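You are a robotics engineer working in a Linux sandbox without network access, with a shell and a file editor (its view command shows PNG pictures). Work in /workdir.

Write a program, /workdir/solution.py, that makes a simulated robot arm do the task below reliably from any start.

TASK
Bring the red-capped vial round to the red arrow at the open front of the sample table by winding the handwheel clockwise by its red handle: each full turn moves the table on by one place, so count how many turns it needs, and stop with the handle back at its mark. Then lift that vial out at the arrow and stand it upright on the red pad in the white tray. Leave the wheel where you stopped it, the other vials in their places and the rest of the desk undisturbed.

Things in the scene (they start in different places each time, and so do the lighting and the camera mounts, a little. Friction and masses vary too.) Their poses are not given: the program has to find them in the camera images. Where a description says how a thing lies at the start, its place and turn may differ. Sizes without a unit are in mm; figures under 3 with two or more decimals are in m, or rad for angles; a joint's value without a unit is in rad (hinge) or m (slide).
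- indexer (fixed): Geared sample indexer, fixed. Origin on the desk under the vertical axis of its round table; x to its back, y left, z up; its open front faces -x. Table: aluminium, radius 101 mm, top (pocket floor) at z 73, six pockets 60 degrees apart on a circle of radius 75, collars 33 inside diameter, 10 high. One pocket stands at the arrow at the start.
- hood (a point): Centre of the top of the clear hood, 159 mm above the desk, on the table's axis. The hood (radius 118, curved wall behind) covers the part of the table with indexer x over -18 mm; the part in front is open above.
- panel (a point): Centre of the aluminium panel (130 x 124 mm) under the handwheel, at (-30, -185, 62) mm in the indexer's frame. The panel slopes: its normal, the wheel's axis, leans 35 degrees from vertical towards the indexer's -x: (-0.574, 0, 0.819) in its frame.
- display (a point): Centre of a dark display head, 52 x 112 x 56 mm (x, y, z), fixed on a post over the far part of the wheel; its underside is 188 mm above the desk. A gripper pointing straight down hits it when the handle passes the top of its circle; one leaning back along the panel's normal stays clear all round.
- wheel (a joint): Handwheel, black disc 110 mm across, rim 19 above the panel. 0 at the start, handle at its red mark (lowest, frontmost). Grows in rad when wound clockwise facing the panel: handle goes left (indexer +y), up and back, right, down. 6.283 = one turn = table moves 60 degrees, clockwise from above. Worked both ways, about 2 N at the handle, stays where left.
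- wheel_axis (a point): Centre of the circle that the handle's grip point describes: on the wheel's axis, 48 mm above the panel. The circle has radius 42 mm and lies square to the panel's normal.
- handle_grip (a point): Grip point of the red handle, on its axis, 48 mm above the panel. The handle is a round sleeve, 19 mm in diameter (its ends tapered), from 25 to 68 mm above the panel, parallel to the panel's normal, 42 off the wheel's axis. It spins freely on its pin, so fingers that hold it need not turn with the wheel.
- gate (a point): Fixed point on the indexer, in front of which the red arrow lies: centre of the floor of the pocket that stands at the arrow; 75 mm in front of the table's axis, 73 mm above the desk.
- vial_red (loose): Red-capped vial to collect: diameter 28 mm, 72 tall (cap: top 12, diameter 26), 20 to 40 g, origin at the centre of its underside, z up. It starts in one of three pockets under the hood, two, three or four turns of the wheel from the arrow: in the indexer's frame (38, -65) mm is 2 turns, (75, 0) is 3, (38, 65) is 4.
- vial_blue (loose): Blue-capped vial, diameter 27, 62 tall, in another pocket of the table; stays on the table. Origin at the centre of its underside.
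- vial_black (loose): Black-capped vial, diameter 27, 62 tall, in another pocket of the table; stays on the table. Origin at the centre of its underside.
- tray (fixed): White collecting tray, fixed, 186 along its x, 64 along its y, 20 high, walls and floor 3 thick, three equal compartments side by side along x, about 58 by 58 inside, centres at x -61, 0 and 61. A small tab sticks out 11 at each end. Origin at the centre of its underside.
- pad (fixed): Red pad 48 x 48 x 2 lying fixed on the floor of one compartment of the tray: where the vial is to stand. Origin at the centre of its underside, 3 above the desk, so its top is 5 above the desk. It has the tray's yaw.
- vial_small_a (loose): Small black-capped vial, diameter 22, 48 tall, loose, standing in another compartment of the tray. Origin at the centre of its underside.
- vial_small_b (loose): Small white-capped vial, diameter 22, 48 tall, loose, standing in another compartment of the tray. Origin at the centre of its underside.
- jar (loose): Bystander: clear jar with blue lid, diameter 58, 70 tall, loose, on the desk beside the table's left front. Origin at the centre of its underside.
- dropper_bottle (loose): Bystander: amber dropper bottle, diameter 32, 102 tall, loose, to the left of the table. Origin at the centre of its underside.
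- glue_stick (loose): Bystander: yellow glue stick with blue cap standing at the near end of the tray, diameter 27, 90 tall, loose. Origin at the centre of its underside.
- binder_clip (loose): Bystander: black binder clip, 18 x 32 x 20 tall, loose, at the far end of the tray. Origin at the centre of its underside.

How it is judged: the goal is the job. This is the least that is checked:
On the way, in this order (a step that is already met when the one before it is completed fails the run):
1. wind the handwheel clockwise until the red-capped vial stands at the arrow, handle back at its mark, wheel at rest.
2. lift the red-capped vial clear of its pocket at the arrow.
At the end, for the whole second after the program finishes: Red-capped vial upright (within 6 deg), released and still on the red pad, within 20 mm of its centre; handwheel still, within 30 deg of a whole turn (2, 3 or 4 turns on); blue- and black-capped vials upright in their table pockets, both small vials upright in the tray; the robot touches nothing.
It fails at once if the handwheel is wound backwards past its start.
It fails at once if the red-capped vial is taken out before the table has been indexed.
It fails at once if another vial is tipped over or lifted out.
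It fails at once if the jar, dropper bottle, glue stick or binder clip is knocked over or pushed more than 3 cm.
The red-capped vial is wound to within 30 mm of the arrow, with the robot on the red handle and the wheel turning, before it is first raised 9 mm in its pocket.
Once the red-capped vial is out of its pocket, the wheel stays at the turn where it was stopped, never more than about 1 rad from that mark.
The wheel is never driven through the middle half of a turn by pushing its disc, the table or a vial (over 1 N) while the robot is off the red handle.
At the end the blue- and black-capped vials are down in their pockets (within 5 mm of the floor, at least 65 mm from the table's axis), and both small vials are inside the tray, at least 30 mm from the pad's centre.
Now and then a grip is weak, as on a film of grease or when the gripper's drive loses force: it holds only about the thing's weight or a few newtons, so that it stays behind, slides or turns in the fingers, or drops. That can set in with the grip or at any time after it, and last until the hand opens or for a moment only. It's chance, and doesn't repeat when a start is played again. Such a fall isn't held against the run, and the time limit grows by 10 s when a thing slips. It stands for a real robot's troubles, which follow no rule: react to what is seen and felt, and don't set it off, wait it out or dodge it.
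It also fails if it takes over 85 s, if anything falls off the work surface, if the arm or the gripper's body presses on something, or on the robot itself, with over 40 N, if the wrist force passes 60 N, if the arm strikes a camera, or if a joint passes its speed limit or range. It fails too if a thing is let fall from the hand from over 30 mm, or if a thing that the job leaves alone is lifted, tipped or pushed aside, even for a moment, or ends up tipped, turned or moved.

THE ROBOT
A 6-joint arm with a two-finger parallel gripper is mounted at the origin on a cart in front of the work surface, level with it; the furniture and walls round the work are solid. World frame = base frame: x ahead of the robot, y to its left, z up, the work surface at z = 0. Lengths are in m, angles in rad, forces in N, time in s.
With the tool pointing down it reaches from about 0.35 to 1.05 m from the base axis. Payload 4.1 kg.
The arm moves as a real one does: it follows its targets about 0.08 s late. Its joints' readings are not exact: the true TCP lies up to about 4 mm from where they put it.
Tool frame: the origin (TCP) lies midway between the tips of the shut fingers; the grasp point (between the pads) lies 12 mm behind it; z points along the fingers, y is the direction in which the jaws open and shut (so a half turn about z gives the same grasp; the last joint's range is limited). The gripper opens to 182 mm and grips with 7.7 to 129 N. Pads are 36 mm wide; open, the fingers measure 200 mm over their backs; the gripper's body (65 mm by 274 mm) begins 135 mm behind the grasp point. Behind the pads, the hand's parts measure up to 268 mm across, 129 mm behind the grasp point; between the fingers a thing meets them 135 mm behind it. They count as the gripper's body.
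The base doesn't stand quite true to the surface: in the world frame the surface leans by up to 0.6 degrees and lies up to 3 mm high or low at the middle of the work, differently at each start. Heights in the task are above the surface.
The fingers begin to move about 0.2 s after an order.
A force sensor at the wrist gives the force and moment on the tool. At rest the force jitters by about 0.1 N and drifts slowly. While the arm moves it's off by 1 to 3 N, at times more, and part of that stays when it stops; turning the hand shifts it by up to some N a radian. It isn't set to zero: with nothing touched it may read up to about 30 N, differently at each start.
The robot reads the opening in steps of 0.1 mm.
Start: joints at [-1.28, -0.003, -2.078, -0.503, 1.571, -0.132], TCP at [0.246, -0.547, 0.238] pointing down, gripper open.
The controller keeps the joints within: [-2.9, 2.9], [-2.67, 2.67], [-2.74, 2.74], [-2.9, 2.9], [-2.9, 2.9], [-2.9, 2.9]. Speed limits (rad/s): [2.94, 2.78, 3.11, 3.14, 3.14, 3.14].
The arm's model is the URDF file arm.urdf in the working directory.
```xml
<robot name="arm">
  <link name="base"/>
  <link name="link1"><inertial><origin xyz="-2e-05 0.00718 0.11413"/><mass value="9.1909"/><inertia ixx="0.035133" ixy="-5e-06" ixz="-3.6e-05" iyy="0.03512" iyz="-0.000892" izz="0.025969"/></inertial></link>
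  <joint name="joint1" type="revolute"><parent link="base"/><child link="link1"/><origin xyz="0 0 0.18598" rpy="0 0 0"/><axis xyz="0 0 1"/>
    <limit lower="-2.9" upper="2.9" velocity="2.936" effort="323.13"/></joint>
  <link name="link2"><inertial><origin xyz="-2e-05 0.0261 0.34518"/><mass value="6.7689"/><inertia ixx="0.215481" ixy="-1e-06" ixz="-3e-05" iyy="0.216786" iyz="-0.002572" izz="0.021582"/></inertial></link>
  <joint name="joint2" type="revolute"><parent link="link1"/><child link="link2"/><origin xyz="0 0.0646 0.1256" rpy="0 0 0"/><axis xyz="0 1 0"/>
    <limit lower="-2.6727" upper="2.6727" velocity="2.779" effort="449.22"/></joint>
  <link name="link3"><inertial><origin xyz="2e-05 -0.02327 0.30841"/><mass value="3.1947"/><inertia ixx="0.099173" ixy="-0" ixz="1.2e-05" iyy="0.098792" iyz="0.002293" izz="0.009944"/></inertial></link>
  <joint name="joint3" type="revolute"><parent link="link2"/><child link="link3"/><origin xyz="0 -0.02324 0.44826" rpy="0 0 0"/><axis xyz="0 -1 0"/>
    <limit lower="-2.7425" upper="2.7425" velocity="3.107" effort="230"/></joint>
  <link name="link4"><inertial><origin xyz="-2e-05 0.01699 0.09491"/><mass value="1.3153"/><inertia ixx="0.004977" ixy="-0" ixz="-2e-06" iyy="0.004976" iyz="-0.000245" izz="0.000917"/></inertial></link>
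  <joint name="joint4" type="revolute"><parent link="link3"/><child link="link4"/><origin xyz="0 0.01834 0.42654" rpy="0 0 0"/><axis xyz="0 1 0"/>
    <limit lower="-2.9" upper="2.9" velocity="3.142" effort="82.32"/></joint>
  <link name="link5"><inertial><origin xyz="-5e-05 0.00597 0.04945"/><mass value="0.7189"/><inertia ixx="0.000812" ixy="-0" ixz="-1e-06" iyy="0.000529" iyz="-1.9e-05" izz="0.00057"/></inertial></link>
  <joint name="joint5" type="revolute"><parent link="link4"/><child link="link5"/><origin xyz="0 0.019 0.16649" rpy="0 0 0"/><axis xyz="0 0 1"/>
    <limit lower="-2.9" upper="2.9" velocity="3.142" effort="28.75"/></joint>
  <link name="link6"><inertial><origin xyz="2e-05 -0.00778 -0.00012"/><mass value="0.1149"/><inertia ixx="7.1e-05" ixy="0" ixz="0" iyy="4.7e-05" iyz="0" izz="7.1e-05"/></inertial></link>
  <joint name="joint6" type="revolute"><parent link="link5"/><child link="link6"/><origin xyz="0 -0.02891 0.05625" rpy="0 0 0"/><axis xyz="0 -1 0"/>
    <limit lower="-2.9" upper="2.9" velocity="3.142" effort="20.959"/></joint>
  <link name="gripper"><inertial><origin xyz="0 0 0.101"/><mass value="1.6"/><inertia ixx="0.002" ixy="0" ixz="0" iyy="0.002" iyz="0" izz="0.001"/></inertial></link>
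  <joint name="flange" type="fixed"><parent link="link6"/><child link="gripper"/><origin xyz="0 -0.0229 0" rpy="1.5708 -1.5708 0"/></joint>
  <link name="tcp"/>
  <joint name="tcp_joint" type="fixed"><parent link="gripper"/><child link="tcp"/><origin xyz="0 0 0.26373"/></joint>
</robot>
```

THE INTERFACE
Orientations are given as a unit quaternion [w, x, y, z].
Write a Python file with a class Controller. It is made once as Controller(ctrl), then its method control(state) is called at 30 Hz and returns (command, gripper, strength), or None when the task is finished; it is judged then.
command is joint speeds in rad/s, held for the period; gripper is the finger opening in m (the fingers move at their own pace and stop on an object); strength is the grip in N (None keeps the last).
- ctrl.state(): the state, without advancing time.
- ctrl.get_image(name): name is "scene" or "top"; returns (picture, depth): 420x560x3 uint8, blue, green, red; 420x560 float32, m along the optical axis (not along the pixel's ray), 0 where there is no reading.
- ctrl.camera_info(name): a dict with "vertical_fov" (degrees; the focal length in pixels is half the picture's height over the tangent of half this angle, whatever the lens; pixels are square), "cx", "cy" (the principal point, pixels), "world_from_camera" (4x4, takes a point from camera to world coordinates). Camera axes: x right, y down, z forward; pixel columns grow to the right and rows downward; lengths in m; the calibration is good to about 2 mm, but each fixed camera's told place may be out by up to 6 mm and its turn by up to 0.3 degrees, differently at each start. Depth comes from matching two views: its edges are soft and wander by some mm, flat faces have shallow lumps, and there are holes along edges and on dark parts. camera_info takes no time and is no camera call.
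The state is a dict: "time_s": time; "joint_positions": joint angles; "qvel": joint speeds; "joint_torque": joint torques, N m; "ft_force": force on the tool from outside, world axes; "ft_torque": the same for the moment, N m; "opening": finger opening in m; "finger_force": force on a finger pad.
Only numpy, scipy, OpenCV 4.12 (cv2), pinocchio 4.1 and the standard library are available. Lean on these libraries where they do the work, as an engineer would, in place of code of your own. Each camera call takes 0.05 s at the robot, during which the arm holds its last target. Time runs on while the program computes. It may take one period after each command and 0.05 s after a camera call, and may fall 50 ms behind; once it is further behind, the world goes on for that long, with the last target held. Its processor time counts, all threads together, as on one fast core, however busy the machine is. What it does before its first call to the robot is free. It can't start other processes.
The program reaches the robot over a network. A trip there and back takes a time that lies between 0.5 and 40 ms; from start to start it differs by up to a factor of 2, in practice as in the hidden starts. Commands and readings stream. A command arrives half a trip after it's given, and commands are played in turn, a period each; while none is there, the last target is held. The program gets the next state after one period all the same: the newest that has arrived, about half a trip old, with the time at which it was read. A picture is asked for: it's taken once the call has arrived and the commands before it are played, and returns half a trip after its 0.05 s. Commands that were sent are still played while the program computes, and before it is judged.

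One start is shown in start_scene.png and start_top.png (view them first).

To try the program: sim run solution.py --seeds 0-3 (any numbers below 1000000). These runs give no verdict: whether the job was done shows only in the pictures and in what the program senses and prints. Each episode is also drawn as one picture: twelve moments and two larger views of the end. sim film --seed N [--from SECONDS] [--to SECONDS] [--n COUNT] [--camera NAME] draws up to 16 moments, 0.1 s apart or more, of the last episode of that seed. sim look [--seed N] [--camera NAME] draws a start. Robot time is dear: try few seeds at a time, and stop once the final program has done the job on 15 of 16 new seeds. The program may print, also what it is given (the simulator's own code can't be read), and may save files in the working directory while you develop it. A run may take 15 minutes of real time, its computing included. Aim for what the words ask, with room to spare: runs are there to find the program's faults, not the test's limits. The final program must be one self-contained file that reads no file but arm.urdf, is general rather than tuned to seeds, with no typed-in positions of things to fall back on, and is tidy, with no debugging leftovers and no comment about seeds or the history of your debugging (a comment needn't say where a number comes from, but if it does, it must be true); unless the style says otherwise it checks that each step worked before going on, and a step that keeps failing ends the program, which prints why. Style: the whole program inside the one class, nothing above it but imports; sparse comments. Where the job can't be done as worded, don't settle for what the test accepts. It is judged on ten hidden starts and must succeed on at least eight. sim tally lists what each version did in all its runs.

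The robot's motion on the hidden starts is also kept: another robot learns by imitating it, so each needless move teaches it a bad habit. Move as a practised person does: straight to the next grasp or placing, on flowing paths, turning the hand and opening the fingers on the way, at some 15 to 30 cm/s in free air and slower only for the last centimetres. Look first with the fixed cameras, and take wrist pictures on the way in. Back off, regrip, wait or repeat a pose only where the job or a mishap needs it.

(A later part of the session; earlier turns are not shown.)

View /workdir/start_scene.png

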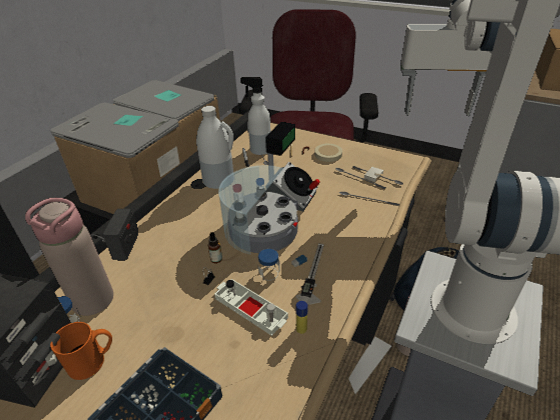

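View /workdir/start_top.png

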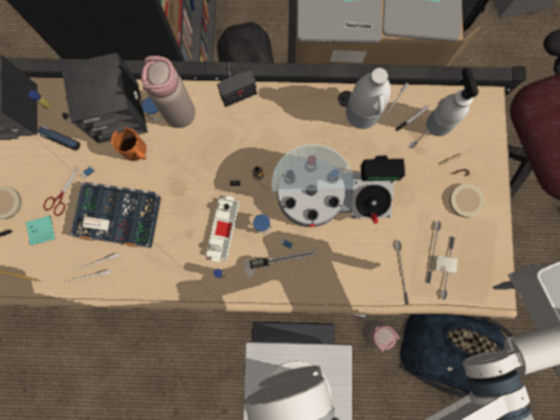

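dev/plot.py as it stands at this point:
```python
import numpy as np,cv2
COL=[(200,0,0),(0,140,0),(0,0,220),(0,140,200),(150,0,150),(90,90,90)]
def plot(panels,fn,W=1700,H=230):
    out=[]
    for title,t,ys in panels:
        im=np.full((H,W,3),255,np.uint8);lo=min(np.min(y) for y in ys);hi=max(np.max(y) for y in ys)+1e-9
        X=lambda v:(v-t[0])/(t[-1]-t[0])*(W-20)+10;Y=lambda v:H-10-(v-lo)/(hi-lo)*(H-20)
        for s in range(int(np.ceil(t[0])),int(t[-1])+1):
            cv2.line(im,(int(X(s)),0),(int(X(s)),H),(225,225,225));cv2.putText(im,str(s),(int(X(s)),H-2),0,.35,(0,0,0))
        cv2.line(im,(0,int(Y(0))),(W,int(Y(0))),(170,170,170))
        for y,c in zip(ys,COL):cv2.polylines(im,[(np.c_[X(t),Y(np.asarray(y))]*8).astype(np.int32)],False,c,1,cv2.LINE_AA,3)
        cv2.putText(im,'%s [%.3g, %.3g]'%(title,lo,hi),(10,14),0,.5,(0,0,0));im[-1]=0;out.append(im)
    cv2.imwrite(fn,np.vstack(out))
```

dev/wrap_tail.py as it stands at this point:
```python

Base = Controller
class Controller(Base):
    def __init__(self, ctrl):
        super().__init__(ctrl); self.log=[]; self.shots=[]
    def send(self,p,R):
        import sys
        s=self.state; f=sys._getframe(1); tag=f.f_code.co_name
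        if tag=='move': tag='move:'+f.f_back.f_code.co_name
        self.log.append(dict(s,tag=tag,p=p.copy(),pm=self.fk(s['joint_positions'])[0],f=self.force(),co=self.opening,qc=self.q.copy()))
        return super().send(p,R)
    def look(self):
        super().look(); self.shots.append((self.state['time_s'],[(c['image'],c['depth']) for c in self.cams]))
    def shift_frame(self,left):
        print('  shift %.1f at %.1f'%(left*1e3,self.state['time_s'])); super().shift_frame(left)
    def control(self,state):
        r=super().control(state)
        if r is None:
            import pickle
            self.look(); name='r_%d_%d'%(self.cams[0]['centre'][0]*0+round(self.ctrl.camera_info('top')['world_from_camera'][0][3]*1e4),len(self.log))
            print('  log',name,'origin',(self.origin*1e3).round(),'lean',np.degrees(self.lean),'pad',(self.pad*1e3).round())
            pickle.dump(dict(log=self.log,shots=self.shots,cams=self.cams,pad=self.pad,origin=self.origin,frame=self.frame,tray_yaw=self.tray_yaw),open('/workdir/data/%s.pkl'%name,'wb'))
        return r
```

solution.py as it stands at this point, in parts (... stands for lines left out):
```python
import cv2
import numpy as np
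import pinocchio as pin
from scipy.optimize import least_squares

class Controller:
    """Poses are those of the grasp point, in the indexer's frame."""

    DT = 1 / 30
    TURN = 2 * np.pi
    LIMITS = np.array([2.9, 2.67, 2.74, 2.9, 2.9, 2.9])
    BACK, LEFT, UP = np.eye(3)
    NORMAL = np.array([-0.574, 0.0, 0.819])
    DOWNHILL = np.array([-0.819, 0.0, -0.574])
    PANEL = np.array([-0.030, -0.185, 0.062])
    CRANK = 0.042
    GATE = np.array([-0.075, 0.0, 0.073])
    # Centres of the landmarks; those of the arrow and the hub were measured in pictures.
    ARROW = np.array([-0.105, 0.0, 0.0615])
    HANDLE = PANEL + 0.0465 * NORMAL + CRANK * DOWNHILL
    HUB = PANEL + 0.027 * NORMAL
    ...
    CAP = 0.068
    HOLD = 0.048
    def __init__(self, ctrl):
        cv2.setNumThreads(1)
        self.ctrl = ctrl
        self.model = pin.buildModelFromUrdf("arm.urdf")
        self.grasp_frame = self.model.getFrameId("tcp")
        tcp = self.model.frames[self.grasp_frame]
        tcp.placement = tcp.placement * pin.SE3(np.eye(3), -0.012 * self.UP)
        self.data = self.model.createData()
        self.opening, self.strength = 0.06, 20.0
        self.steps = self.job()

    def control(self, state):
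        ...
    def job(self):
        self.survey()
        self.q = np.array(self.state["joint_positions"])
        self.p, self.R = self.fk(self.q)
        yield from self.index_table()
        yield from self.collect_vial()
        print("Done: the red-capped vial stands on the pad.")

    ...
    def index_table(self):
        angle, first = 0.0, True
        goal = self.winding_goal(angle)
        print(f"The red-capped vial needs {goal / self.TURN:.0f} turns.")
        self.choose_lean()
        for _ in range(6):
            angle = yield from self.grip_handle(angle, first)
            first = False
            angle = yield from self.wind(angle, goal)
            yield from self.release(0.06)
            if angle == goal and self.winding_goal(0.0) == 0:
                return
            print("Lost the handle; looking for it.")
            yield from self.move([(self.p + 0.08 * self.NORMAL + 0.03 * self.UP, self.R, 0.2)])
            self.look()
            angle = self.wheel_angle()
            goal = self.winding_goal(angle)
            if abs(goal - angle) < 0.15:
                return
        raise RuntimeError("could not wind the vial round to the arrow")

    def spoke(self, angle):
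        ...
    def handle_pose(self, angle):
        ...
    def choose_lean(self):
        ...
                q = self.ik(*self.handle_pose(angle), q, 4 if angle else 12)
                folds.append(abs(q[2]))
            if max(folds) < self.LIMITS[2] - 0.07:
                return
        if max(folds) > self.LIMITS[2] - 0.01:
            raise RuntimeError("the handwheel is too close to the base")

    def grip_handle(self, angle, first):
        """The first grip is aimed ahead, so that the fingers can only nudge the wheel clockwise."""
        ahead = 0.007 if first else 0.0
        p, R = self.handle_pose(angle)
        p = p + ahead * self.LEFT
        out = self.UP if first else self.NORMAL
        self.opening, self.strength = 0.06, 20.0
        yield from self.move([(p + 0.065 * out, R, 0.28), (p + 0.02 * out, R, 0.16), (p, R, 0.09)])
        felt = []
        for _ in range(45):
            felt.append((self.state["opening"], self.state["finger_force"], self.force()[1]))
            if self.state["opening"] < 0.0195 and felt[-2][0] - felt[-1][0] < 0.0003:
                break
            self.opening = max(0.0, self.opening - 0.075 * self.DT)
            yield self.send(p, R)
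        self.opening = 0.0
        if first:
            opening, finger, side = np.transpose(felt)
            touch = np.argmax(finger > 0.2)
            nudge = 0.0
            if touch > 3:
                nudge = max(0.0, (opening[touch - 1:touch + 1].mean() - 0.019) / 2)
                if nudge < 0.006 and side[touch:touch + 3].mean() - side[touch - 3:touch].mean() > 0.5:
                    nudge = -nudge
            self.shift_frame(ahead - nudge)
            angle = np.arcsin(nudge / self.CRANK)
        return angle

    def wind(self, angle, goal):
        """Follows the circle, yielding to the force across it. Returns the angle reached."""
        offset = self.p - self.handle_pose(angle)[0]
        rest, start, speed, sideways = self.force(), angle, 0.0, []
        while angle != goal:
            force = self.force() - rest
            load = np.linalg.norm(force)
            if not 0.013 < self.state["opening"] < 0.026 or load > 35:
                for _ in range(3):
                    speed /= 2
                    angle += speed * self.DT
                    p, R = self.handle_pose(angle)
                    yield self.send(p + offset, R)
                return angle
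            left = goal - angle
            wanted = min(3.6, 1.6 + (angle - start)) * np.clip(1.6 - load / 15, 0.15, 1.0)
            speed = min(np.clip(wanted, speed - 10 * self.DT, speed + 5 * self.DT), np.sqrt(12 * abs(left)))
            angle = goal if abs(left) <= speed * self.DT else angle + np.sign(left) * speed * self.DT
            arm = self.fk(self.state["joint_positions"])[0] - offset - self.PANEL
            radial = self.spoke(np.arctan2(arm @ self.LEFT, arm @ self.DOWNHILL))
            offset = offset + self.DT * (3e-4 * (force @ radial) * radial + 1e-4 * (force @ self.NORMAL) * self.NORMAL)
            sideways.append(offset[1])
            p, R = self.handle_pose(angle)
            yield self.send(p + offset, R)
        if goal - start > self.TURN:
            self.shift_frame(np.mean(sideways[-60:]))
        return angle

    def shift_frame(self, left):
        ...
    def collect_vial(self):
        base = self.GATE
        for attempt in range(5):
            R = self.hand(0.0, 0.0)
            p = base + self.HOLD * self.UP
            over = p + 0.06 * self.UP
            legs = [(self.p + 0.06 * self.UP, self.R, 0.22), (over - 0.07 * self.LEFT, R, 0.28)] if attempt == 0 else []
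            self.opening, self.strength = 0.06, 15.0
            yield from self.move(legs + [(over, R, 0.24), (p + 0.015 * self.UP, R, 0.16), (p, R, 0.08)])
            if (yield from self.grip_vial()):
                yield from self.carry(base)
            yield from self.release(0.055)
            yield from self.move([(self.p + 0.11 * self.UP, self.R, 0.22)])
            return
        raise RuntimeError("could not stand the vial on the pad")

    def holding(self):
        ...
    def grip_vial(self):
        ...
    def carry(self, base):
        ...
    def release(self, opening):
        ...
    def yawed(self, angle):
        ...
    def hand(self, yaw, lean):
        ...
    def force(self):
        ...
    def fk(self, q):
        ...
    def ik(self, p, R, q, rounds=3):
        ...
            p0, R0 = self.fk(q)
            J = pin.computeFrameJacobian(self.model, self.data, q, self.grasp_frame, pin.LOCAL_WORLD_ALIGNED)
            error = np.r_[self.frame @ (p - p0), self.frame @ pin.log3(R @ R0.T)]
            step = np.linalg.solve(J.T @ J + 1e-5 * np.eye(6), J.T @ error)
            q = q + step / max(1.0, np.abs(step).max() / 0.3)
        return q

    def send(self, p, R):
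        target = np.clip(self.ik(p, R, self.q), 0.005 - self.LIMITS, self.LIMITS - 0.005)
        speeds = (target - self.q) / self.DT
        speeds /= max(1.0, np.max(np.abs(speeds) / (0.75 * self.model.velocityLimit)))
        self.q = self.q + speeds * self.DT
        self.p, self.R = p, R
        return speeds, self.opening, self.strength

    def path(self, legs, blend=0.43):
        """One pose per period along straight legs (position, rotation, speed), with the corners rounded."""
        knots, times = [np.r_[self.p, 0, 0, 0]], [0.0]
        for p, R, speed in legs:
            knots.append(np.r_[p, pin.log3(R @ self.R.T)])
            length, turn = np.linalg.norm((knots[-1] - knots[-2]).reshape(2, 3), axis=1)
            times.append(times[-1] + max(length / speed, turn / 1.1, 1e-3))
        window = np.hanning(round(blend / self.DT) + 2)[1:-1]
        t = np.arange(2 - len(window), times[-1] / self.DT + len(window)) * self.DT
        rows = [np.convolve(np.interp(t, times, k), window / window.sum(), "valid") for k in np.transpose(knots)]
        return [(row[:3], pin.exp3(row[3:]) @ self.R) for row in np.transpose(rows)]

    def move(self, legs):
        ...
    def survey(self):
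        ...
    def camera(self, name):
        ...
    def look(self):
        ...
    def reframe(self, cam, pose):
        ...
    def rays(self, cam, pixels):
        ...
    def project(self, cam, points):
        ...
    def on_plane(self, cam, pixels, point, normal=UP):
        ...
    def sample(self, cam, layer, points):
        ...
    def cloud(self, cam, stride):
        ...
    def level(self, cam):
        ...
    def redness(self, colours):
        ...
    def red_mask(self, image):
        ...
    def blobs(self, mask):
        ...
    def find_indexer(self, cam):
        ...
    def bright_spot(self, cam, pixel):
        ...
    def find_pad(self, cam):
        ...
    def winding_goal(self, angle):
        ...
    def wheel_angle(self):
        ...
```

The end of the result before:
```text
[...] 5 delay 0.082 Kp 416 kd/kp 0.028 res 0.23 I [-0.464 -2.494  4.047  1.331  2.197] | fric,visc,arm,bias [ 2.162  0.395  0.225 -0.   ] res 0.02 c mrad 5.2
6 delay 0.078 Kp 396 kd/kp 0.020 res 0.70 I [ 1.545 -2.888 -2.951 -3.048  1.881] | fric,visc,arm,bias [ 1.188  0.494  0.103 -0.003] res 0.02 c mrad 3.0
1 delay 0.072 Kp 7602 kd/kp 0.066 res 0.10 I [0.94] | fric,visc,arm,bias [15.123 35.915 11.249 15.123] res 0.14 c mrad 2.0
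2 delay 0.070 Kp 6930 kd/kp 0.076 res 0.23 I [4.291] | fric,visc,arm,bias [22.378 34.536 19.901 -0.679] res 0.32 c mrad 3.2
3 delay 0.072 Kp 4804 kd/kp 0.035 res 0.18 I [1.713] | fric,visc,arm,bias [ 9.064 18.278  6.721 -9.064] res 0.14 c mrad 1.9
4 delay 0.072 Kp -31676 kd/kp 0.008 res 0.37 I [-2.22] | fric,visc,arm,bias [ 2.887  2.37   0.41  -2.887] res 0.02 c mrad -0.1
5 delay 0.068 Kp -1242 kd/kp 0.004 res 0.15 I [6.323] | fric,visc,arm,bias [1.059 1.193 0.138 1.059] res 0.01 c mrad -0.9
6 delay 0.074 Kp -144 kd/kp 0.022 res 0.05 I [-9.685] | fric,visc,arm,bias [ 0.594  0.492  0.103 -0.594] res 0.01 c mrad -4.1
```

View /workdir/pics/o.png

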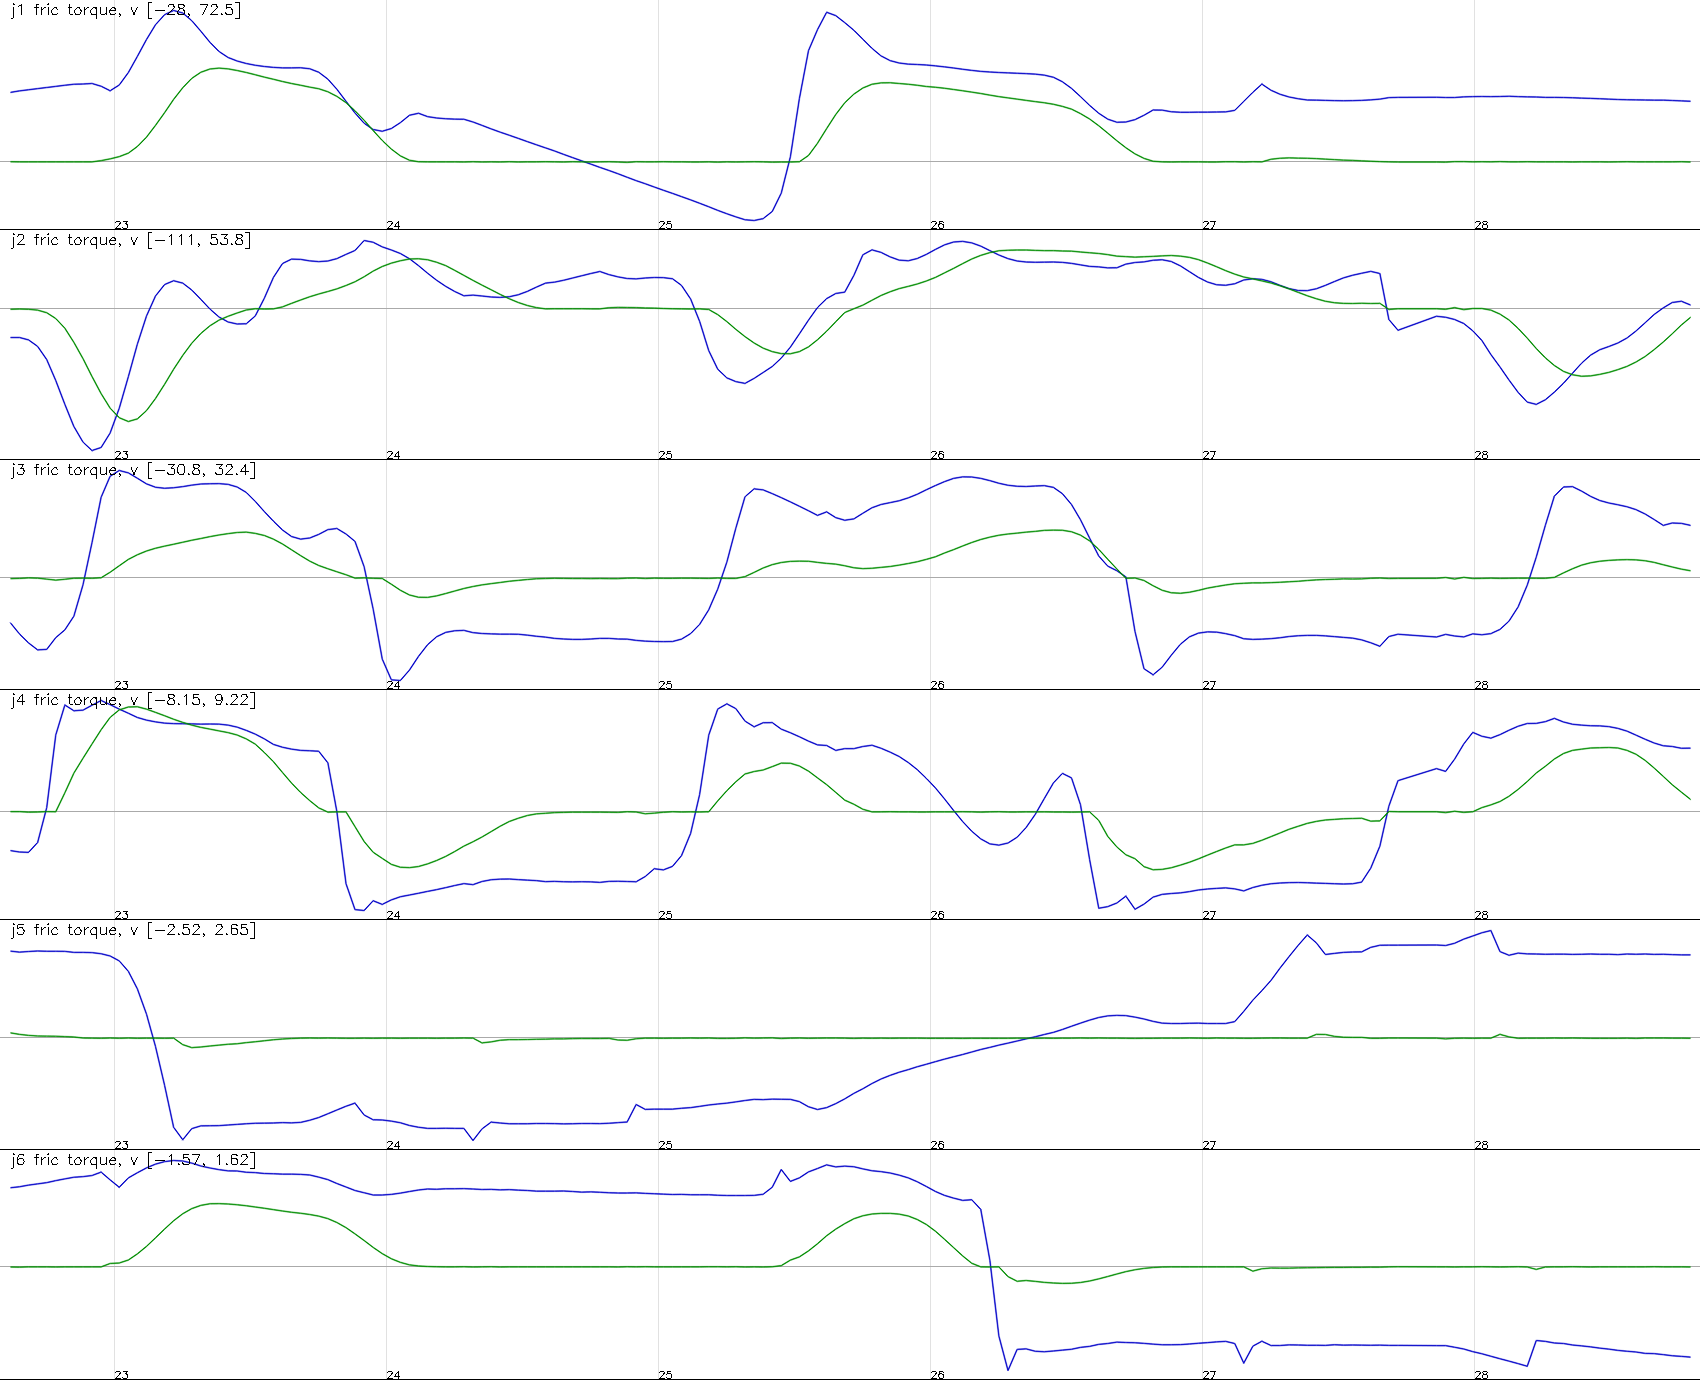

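```bash
cd /workdir; cat > dev/id3.py <<'E'
import sys,pickle;sys.path.insert(0,'dev')
from plot import *
import pinocchio as pin
from scipy.optimize import least_squares
from scipy.signal import lfilter
np.set_printoptions(precision=3,suppress=True,linewidth=200)
M=pin.buildModelFromUrdf('arm.urdf');Dt=M.createData()
L=pickle.load(open('data/r_3344_834.pkl','rb'))['log'][1:]
t=np.array([s['time_s'] for s in L]);qc=np.array([s['qc'] for s in L]);qm=np.array([s['joint_positions'] for s in L]);tq=np.array([s['joint_torque'] for s in L]);v=np.array([s['qvel'] for s in L])
g=np.array([pin.computeGeneralizedGravity(M,Dt,q).copy() for q in qm])
tf=np.arange(t[0]-.5,t[-1],.001);ok=np.ones(len(t)-1,bool)
for i in np.nonzero(np.diff(t)>.04)[0]: ok[max(i-2,0):i+8]=False
P=[]
for j in range(6):
    def parts(x):
        u=np.interp(tf-x[0],t,qc[:,j])-qc[0,j];a=np.exp(-.001/max(x[1],1e-4));u=lfilter([1-a],[1,-a],u)+qc[0,j]
        e=np.interp(t,tf,u)-qm[:,j];vt=np.interp(t,tf,np.gradient(u,.001))
        return e,vt
    def res(x):
        e,vt=parts(x);return (np.diff(tq[:,j]-g[:,j]-x[2]*e-x[3]*vt+x[4]*v[:,j]))[ok]
    k=[6000,7000,3500,1200,450,350][j]
    s=least_squares(res,[.05,.03,k,k*.06,k*.06],x_scale=[.01,.01,k,k*.05,k*.05],loss='soft_l1',f_scale=k*1e-4,diff_step=1e-2);x=s.x;print(j+1,x,np.median(abs(s.fun))/k*1e3)
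    e,vt=parts(x);I=tq[:,j]-g[:,j]-x[2]*e-x[3]*vt+x[4]*v[:,j]
    P.append(('j%d I/Kp mrad, e, vt'%(j+1),t,[np.clip(I/x[2]*1e3,-15,15),np.clip(e*1e3,-15,15),vt*10]))
plot(P,'pics/o.png')
E
python3 dev/id3.py
```

View /workdir/pics/o.png

```text
1 [   0.041    0.034 4408.618  354.155  365.236] 0.06213478554958515
2 [   0.04     0.029 5900.676  395.368  445.592] 0.07165445862461008
3 [   0.041    0.02  3361.288  109.989  173.728] 0.059563215962900325
4 [   0.028    0.038 1163.903   13.085   27.67 ] 0.05883622956824541
5 [  0.026   0.036 378.08    2.541   8.04 ] 0.04325369126204502
6 [  0.025   0.041 390.686   0.109   4.836] 0.03256220520330715
```

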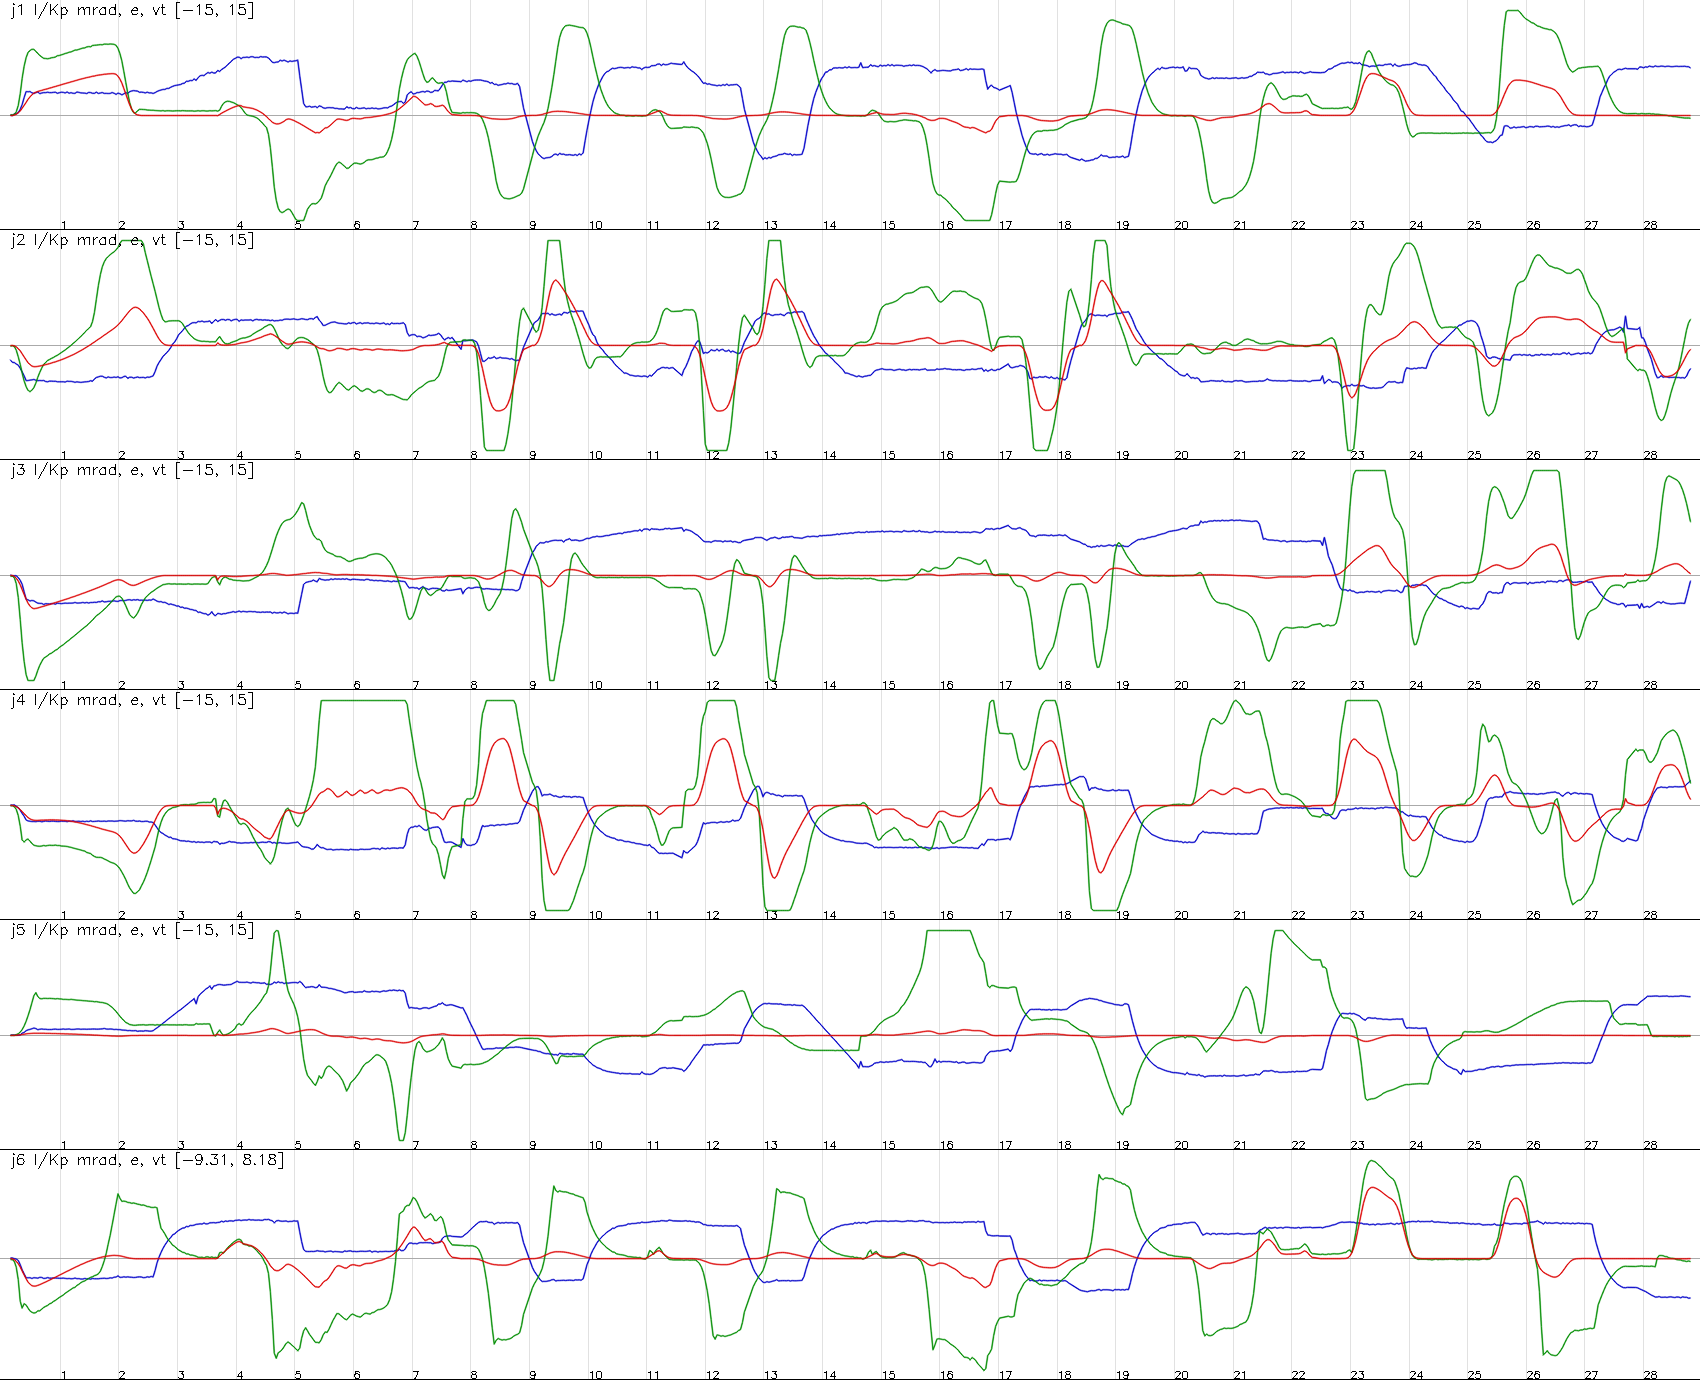

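```bash
cd /workdir; cat >> dev/id3.py <<'E'
pc=np.array([s['p'] for s in L]);f=np.array([s['f'] for s in L]);f-=f[85]
Is=np.array([p[2][0] for p in P]).T;Es=np.array([p[2][1] for p in P]).T;Vs=np.array([p[2][2] for p in P]).T/10
sp=np.linalg.norm(np.gradient(np.array([s['pm'] for s in L]),t,axis=0),axis=1)
for i in range(1,len(t)-1):
    if any(a<t[i]<b for a,b in ((2.4,2.8),(4.9,5.2),(6.7,7.0),(8.7,9.2),(9.7,10.1),(24.1,24.4),(26.95,27.3))):
        w=[0,4,5];e=(Es[i]+Es[i+1])[w]/2;k=((Is[i+1]-Is[i])[w]@e)/(e@e)/(t[i+1]-t[i])
        print('%.2f k %.1f'%(t[i],k),'vt',Vs[i].round(2),'max v %.2f'%abs(v[i]).max(),'tcp %.3f'%sp[i],'f %.1f'%np.linalg.norm(f[i]))
E
python3 dev/id3.py
```

```text
1 [   0.041    0.034 4408.618  354.155  365.236] 0.06213478554958515
2 [   0.04     0.029 5900.676  395.368  445.592] 0.07165445862461008
3 [   0.041    0.02  3361.288  109.989  173.728] 0.059563215962900325
4 [   0.028    0.038 1163.903   13.085   27.67 ] 0.05883622956824541
5 [  0.026   0.036 378.08    2.541   8.04 ] 0.04325369126204502
6 [  0.025   0.041 390.686   0.109   4.836] 0.03256220520330715
2.41 k 0.1 vt [-0.    0.47 -0.09 -0.55  0.   -0.  ] max v 0.57 tcp 0.139 f 1.6
2.44 k 0.4 vt [-0.    0.43 -0.08 -0.5   0.   -0.  ] max v 0.52 tcp 0.125 f 0.9
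2.48 k -0.3 vt [-0.    0.39 -0.06 -0.45  0.   -0.  ] max v 0.47 tcp 0.111 f 0.9
2.51 k 0.3 vt [-0.    0.35 -0.05 -0.39  0.   -0.  ] max v 0.42 tcp 0.098 f 1.5
2.54 k -0.1 vt [-0.    0.3  -0.04 -0.34  0.   -0.  ] max v 0.36 tcp 0.084 f 1.1
2.58 k 3.9 vt [-0.    0.24 -0.03 -0.27  0.   -0.  ] max v 0.30 tcp 0.070 f 0.9
2.61 k 4.3 vt [-0.    0.19 -0.03 -0.21  0.   -0.  ] max v 0.25 tcp 0.057 f 0.6
2.64 k 3.9 vt [-0.    0.14 -0.02 -0.16  0.   -0.  ] max v 0.19 tcp 0.043 f 0.7
2.67 k 4.1 vt [-0.    0.09 -0.01 -0.1   0.   -0.  ] max v 0.14 tcp 0.032 f 0.5
2.71 k 4.2 vt [-0.    0.06 -0.01 -0.06  0.   -0.  ] max v 0.09 tcp 0.021 f 0.8
2.74 k 3.7 vt [-0.    0.03 -0.   -0.03  0.   -0.  ] max v 0.05 tcp 0.011 f 0.8
2.77 k 4.1 vt [-0.    0.01 -0.   -0.02  0.   -0.  ] max v 0.03 tcp 0.003 f 0.6
4.91 k 0.1 vt [-0.05  0.02  0.   -0.07  0.03 -0.05] max v 0.05 tcp 0.020 f 12.4
4.94 k -0.1 vt [-0.06  0.03  0.01 -0.08  0.04 -0.06] max v 0.06 tcp 0.020 f 9.6
4.97 k -0.0 vt [-0.07  0.03  0.01 -0.09  0.04 -0.07] max v 0.07 tcp 0.024 f 7.7
5.01 k -0.2 vt [-0.09  0.04  0.01 -0.1   0.05 -0.08] max v 0.09 tcp 0.029 f 6.5
5.04 k 4.3 vt [-0.1   0.05  0.02 -0.11  0.06 -0.09] max v 0.11 tcp 0.034 f 5.2
5.08 k 3.7 vt [-0.12  0.05  0.02 -0.11  0.06 -0.11] max v 0.13 tcp 0.041 f 4.4
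5.11 k 4.0 vt [-0.13  0.05  0.02 -0.11  0.07 -0.12] max v 0.14 tcp 0.059 f 5.7
5.14 k 1.0 vt [-0.15  0.05  0.03 -0.1   0.07 -0.14] max v 0.17 tcp 0.086 f 8.1
5.17 k 0.0 vt [-0.16  0.05  0.03 -0.09  0.08 -0.15] max v 0.19 tcp 0.104 f 8.7
6.71 k 0.2 vt [ 0.06 -0.07 -0.02  0.24 -0.09  0.05] max v 0.24 tcp 0.058 f 10.9
6.74 k -0.1 vt [ 0.08 -0.07 -0.02  0.24 -0.1   0.07] max v 0.24 tcp 0.060 f 10.6
6.78 k 0.1 vt [ 0.1  -0.07 -0.03  0.25 -0.1   0.09] max v 0.25 tcp 0.065 f 8.3
6.81 k -0.2 vt [ 0.12 -0.08 -0.03  0.25 -0.1   0.11] max v 0.26 tcp 0.069 f 6.4
6.84 k 0.8 vt [ 0.14 -0.08 -0.03  0.25 -0.11  0.14] max v 0.26 tcp 0.073 f 4.0
6.88 k 3.3 vt [ 0.17 -0.07 -0.04  0.24 -0.1   0.16] max v 0.26 tcp 0.081 f 3.7
6.91 k 1.7 vt [ 0.19 -0.07 -0.04  0.22 -0.1   0.19] max v 0.27 tcp 0.099 f 7.1
6.94 k 0.2 vt [ 0.22 -0.07 -0.05  0.2  -0.1   0.22] max v 0.26 tcp 0.119 f 10.1
6.97 k -0.5 vt [ 0.24 -0.06 -0.05  0.17 -0.09  0.24] max v 0.24 tcp 0.132 f 17.4
8.72 k -0.0 vt [-0.04 -0.54  0.06  0.59  0.   -0.04] max v 0.65 tcp 0.143 f 1.1
8.76 k -0.3 vt [-0.03 -0.42  0.05  0.46  0.   -0.03] max v 0.52 tcp 0.124 f 0.8
8.79 k 1.2 vt [-0.02 -0.3   0.04  0.33  0.   -0.02] max v 0.39 tcp 0.100 f 1.4
8.82 k 4.2 vt [-0.02 -0.2   0.03  0.22  0.   -0.01] max v 0.27 tcp 0.070 f 1.3
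8.86 k 4.0 vt [-0.01 -0.12  0.01  0.13  0.   -0.01] max v 0.19 tcp 0.040 f 1.5
8.89 k 3.9 vt [-0.01 -0.06  0.01  0.07  0.   -0.  ] max v 0.12 tcp 0.023 f 1.4
9.04 k 4.2 vt [ 0.  0. -0. -0. -0. -0.] max v 0.03 tcp 0.015 f 0.8
9.07 k 4.2 vt [ 0.    0.   -0.   -0.01 -0.    0.  ] max v 0.03 tcp 0.014 f 0.7
9.11 k 3.8 vt [ 0.    0.02 -0.01 -0.04 -0.    0.  ] max v 0.03 tcp 0.013 f 1.0
9.14 k 4.0 vt [ 0.    0.06 -0.02 -0.09 -0.    0.  ] max v 0.04 tcp 0.019 f 1.7
9.18 k 4.1 vt [ 0.01  0.13 -0.04 -0.19 -0.    0.01] max v 0.08 tcp 0.030 f 1.6
9.71 k -0.2 vt [ 0.04  0.61  0.08 -0.53 -0.01  0.04] max v 0.64 tcp 0.139 f 0.9
9.74 k 0.3 vt [ 0.04  0.56  0.08 -0.48 -0.    0.04] max v 0.59 tcp 0.125 f 1.1
9.78 k -0.2 vt [ 0.04  0.51  0.08 -0.42 -0.    0.04] max v 0.53 tcp 0.113 f 0.8
9.81 k 0.4 vt [ 0.03  0.45  0.07 -0.37 -0.    0.03] max v 0.48 tcp 0.103 f 1.4
9.84 k -0.2 vt [ 0.03  0.39  0.07 -0.32 -0.    0.03] max v 0.42 tcp 0.091 f 0.7
9.88 k 0.6 vt [ 0.02  0.33  0.06 -0.27 -0.    0.02] max v 0.36 tcp 0.079 f 1.2
9.91 k 4.2 vt [ 0.02  0.27  0.05 -0.22 -0.    0.02] max v 0.30 tcp 0.066 f 0.9
9.94 k 3.8 vt [ 0.02  0.21  0.04 -0.17 -0.    0.01] max v 0.24 tcp 0.051 f 1.0
9.97 k 3.8 vt [ 0.01  0.15  0.03 -0.12 -0.    0.01] max v 0.17 tcp 0.038 f 1.2
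10.01 k 4.1 vt [ 0.01  0.1   0.02 -0.08 -0.    0.01] max v 0.12 tcp 0.029 f 1.0
10.04 k 4.0 vt [ 0.    0.06  0.01 -0.05 -0.    0.  ] max v 0.08 tcp 0.026 f 1.7
10.07 k 3.8 vt [ 0.    0.03  0.   -0.03 -0.    0.  ] max v 0.05 tcp 0.025 f 1.0
24.12 k 0.5 vt [ 0.01  0.33 -0.16 -0.49  0.    0.01] max v 0.49 tcp 0.160 f 1.6
24.15 k 0.1 vt [ 0.    0.32 -0.15 -0.46  0.    0.  ] max v 0.47 tcp 0.163 f 1.3
24.18 k -0.1 vt [ 0.    0.3  -0.13 -0.42  0.    0.  ] max v 0.44 tcp 0.154 f 2.6
24.22 k 0.0 vt [ 0.    0.27 -0.11 -0.38  0.    0.  ] max v 0.40 tcp 0.138 f 1.4
24.25 k 0.1 vt [-0.    0.24 -0.1  -0.33 -0.    0.  ] max v 0.36 tcp 0.119 f 1.9
24.28 k 3.5 vt [-0.    0.21 -0.08 -0.28 -0.   -0.  ] max v 0.31 tcp 0.099 f 1.0
24.32 k 4.1 vt [-0.    0.17 -0.06 -0.23 -0.   -0.  ] max v 0.27 tcp 0.081 f 0.9
24.35 k 3.3 vt [-0.    0.14 -0.05 -0.19 -0.   -0.  ] max v 0.23 tcp 0.066 f 1.8
24.38 k 4.5 vt [-0.    0.1  -0.04 -0.14 -0.   -0.  ] max v 0.18 tcp 0.054 f 0.7
26.98 k -0.2 vt [ 0.    0.32 -0.09 -0.41  0.    0.  ] max v 0.42 tcp 0.182 f 0.9
27.02 k 0.2 vt [ 0.    0.3  -0.08 -0.37  0.    0.  ] max v 0.39 tcp 0.166 f 1.3
27.05 k 0.1 vt [ 0.    0.28 -0.07 -0.34  0.    0.  ] max v 0.36 tcp 0.147 f 0.6
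27.08 k 0.6 vt [ 0.    0.25 -0.06 -0.31  0.    0.  ] max v 0.32 tcp 0.129 f 1.4
27.12 k 3.9 vt [ 0.    0.23 -0.05 -0.28  0.    0.  ] max v 0.30 tcp 0.115 f 1.9
27.15 k 4.6 vt [ 0.    0.22 -0.04 -0.26  0.    0.  ] max v 0.30 tcp 0.102 f 1.3
27.18 k 4.0 vt [ 0.    0.2  -0.04 -0.24  0.    0.  ] max v 0.28 tcp 0.093 f 1.3
27.22 k 4.6 vt [ 0.    0.18 -0.03 -0.21  0.    0.  ] max v 0.25 tcp 0.089 f 1.3
27.25 k 3.6 vt [ 0.    0.16 -0.03 -0.19  0.    0.  ] max v 0.22 tcp 0.086 f 1.0
27.28 k 3.8 vt [ 0.    0.14 -0.02 -0.16  0.    0.  ] max v 0.19 tcp 0.081 f 0.7
```

```bash
cd /workdir; python3 - <<'E'
s=open('solution.py').read()
a=s.index('    def send(self');b=s.index('    def path(self')
s=s[:a]+'''    def send(self, p, R, pressing=False):
        """One period's command. The target leads the wanted angles by what friction and inertia hold back."""
        q = self.ik(p, R, self.q)
        fastest = 0.7 * self.model.velocityLimit * self.DT
        step = (q - self.q) / max(1.0, np.max(np.abs(q - self.q) / fastest))
        self.direction = np.clip(self.direction + step / 0.0007, -1, 1)
        self.push += 0.6 * ((step - self.step) / self.DT ** 2 - self.push)
        lead = self.FRICTION * self.direction + self.INERTIA * np.clip(self.push, -4, 4) - self.integral
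        self.q, self.step, self.p, self.R = self.q + step, step, p, R
        target = np.clip(self.q + lead, 0.003 - self.LIMITS, self.LIMITS - 0.003)
        speeds = np.clip(target - self.target, -1.2 * fastest, 1.2 * fastest) / self.DT
        self.target = self.target + speeds * self.DT
        # The arm's own integrator takes over the lead when it is slow and unloaded.
        if np.abs(speeds).max() < 0.3 and not pressing:
            self.integral += 4 * self.DT * lead
        return speeds, self.opening, self.strength

'''+s[b:]
s=s.replace('''    BACK, LEFT''','''    # Joint friction and inertia over servo stiffness, fitted to the joint torque readings
    FRICTION = np.array([6.8, 3.9, 5.5, 5.0, 5.7, 3.0]) * 1e-3
    INERTIA = np.array([2.6, 3.4, 2.1, 0.3, 0.3, 0.0]) * 1e-3
    BACK, LEFT''')
s=s.replace('''        self.steps = self.job()''','''        self.step, self.push, self.direction, self.integral = np.zeros((4, 6))
        self.steps = self.job()''')
s=s.replace('''self.q = np.array(self.state["joint_positions"])''','''self.q = self.target = np.array(self.state["joint_positions"])''')
s=s.replace('''(3e-4 * (force @ radial) * radial + 1e-4 *''','''(4e-4 * (force @ radial) * radial + 2.5e-4 *''')
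s=s.replace('''            p, R = self.handle_pose(angle)
            yield self.send(p + offset, R)
        if goal''','''            p, R = self.handle_pose(angle)
            yield self.send(p + offset, R, load > 5)
        if goal''')
s=s.replace("np.clip(1.6 - load / 15, 0.15, 1.0)","np.clip(2.0 - load / 18, 0.2, 1.0)").replace("min(3.6, 1.6 + (angle - start))","min(3.4, 2.0 + abs(angle - start))")
s=s.replace("self.opening, self.strength = 0.06, 20.0\n        yield","self.opening, self.strength = 0.06, 15.0\n        yield")
open('solution.py','w').write(s)
s=open('dev/wrap_tail.py').read()
s=s.replace("def send(self,p,R):","def send(self,p,R,*a):").replace("super().send(p,R)","super().send(p,R,*a)")
open('dev/wrap_tail.py','w').write(s)
E
cat > dev/pl.py <<'E'
import sys,pickle;sys.path.insert(0,'dev')
from plot import *
P=[]
for n in sys.argv[1:]:
    L=pickle.load(open('data/%s.pkl'%n,'rb'))['log'];G=lambda k:np.array([s[k] for s in L])
    t=G('time_s');p=G('p');pm=G('pm');f=G('f');f=f-[s for s in L if s['tag']=='grip_handle'][0]['f']
    e=np.clip((pm-np.array([np.interp(t-.117,t,p[:,j]) for j in range(3)]).T)*1e3,-10,10)
    if len(sys.argv)<3:P+=[('pos',t,list(pm.T*1e3)),('speed',t,[np.linalg.norm(np.gradient(pm,t,axis=0),axis=1)]),('qvel',t,list(G('qvel').T))]
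    P+=[(n+' err xyz',t,list(e.T)),('force',t,list(f.T)),('open, ff',t,[np.minimum(G('opening')*1e3,62),G('finger_force')])]
plot(P,'pics/o.png',H=230 if len(P)<7 else 150)
E
cat solution.py dev/wrap_tail.py > dev/w.py; sim run dev/w.py --seeds 4 | tee /tmp/o; python3 dev/pl.py $(grep -o 'r_[0-9_]*[0-9]' /tmp/o)
```

View /workdir/pics/o.png

```text
seed 4: ran (15.79 s)
  peaks (forces smoothed over 0.04 s; joint_speed as a share of its limit): {'wrist_N': 15.68, 'joint_speed': 0.31}
  printed:
    The red-capped vial needs 2 turns.
      shift -3.1 at 3.6
      shift -1.9 at 7.8
    Done: the red-capped vial stands on the pad.
      log r_3344_421 origin [576.  33.   1.] lean [20.  6.] pad [-74. 279.   5.]
seed 4 drawn, picture: /workdir/pics/film_31_4.png
1 run
```

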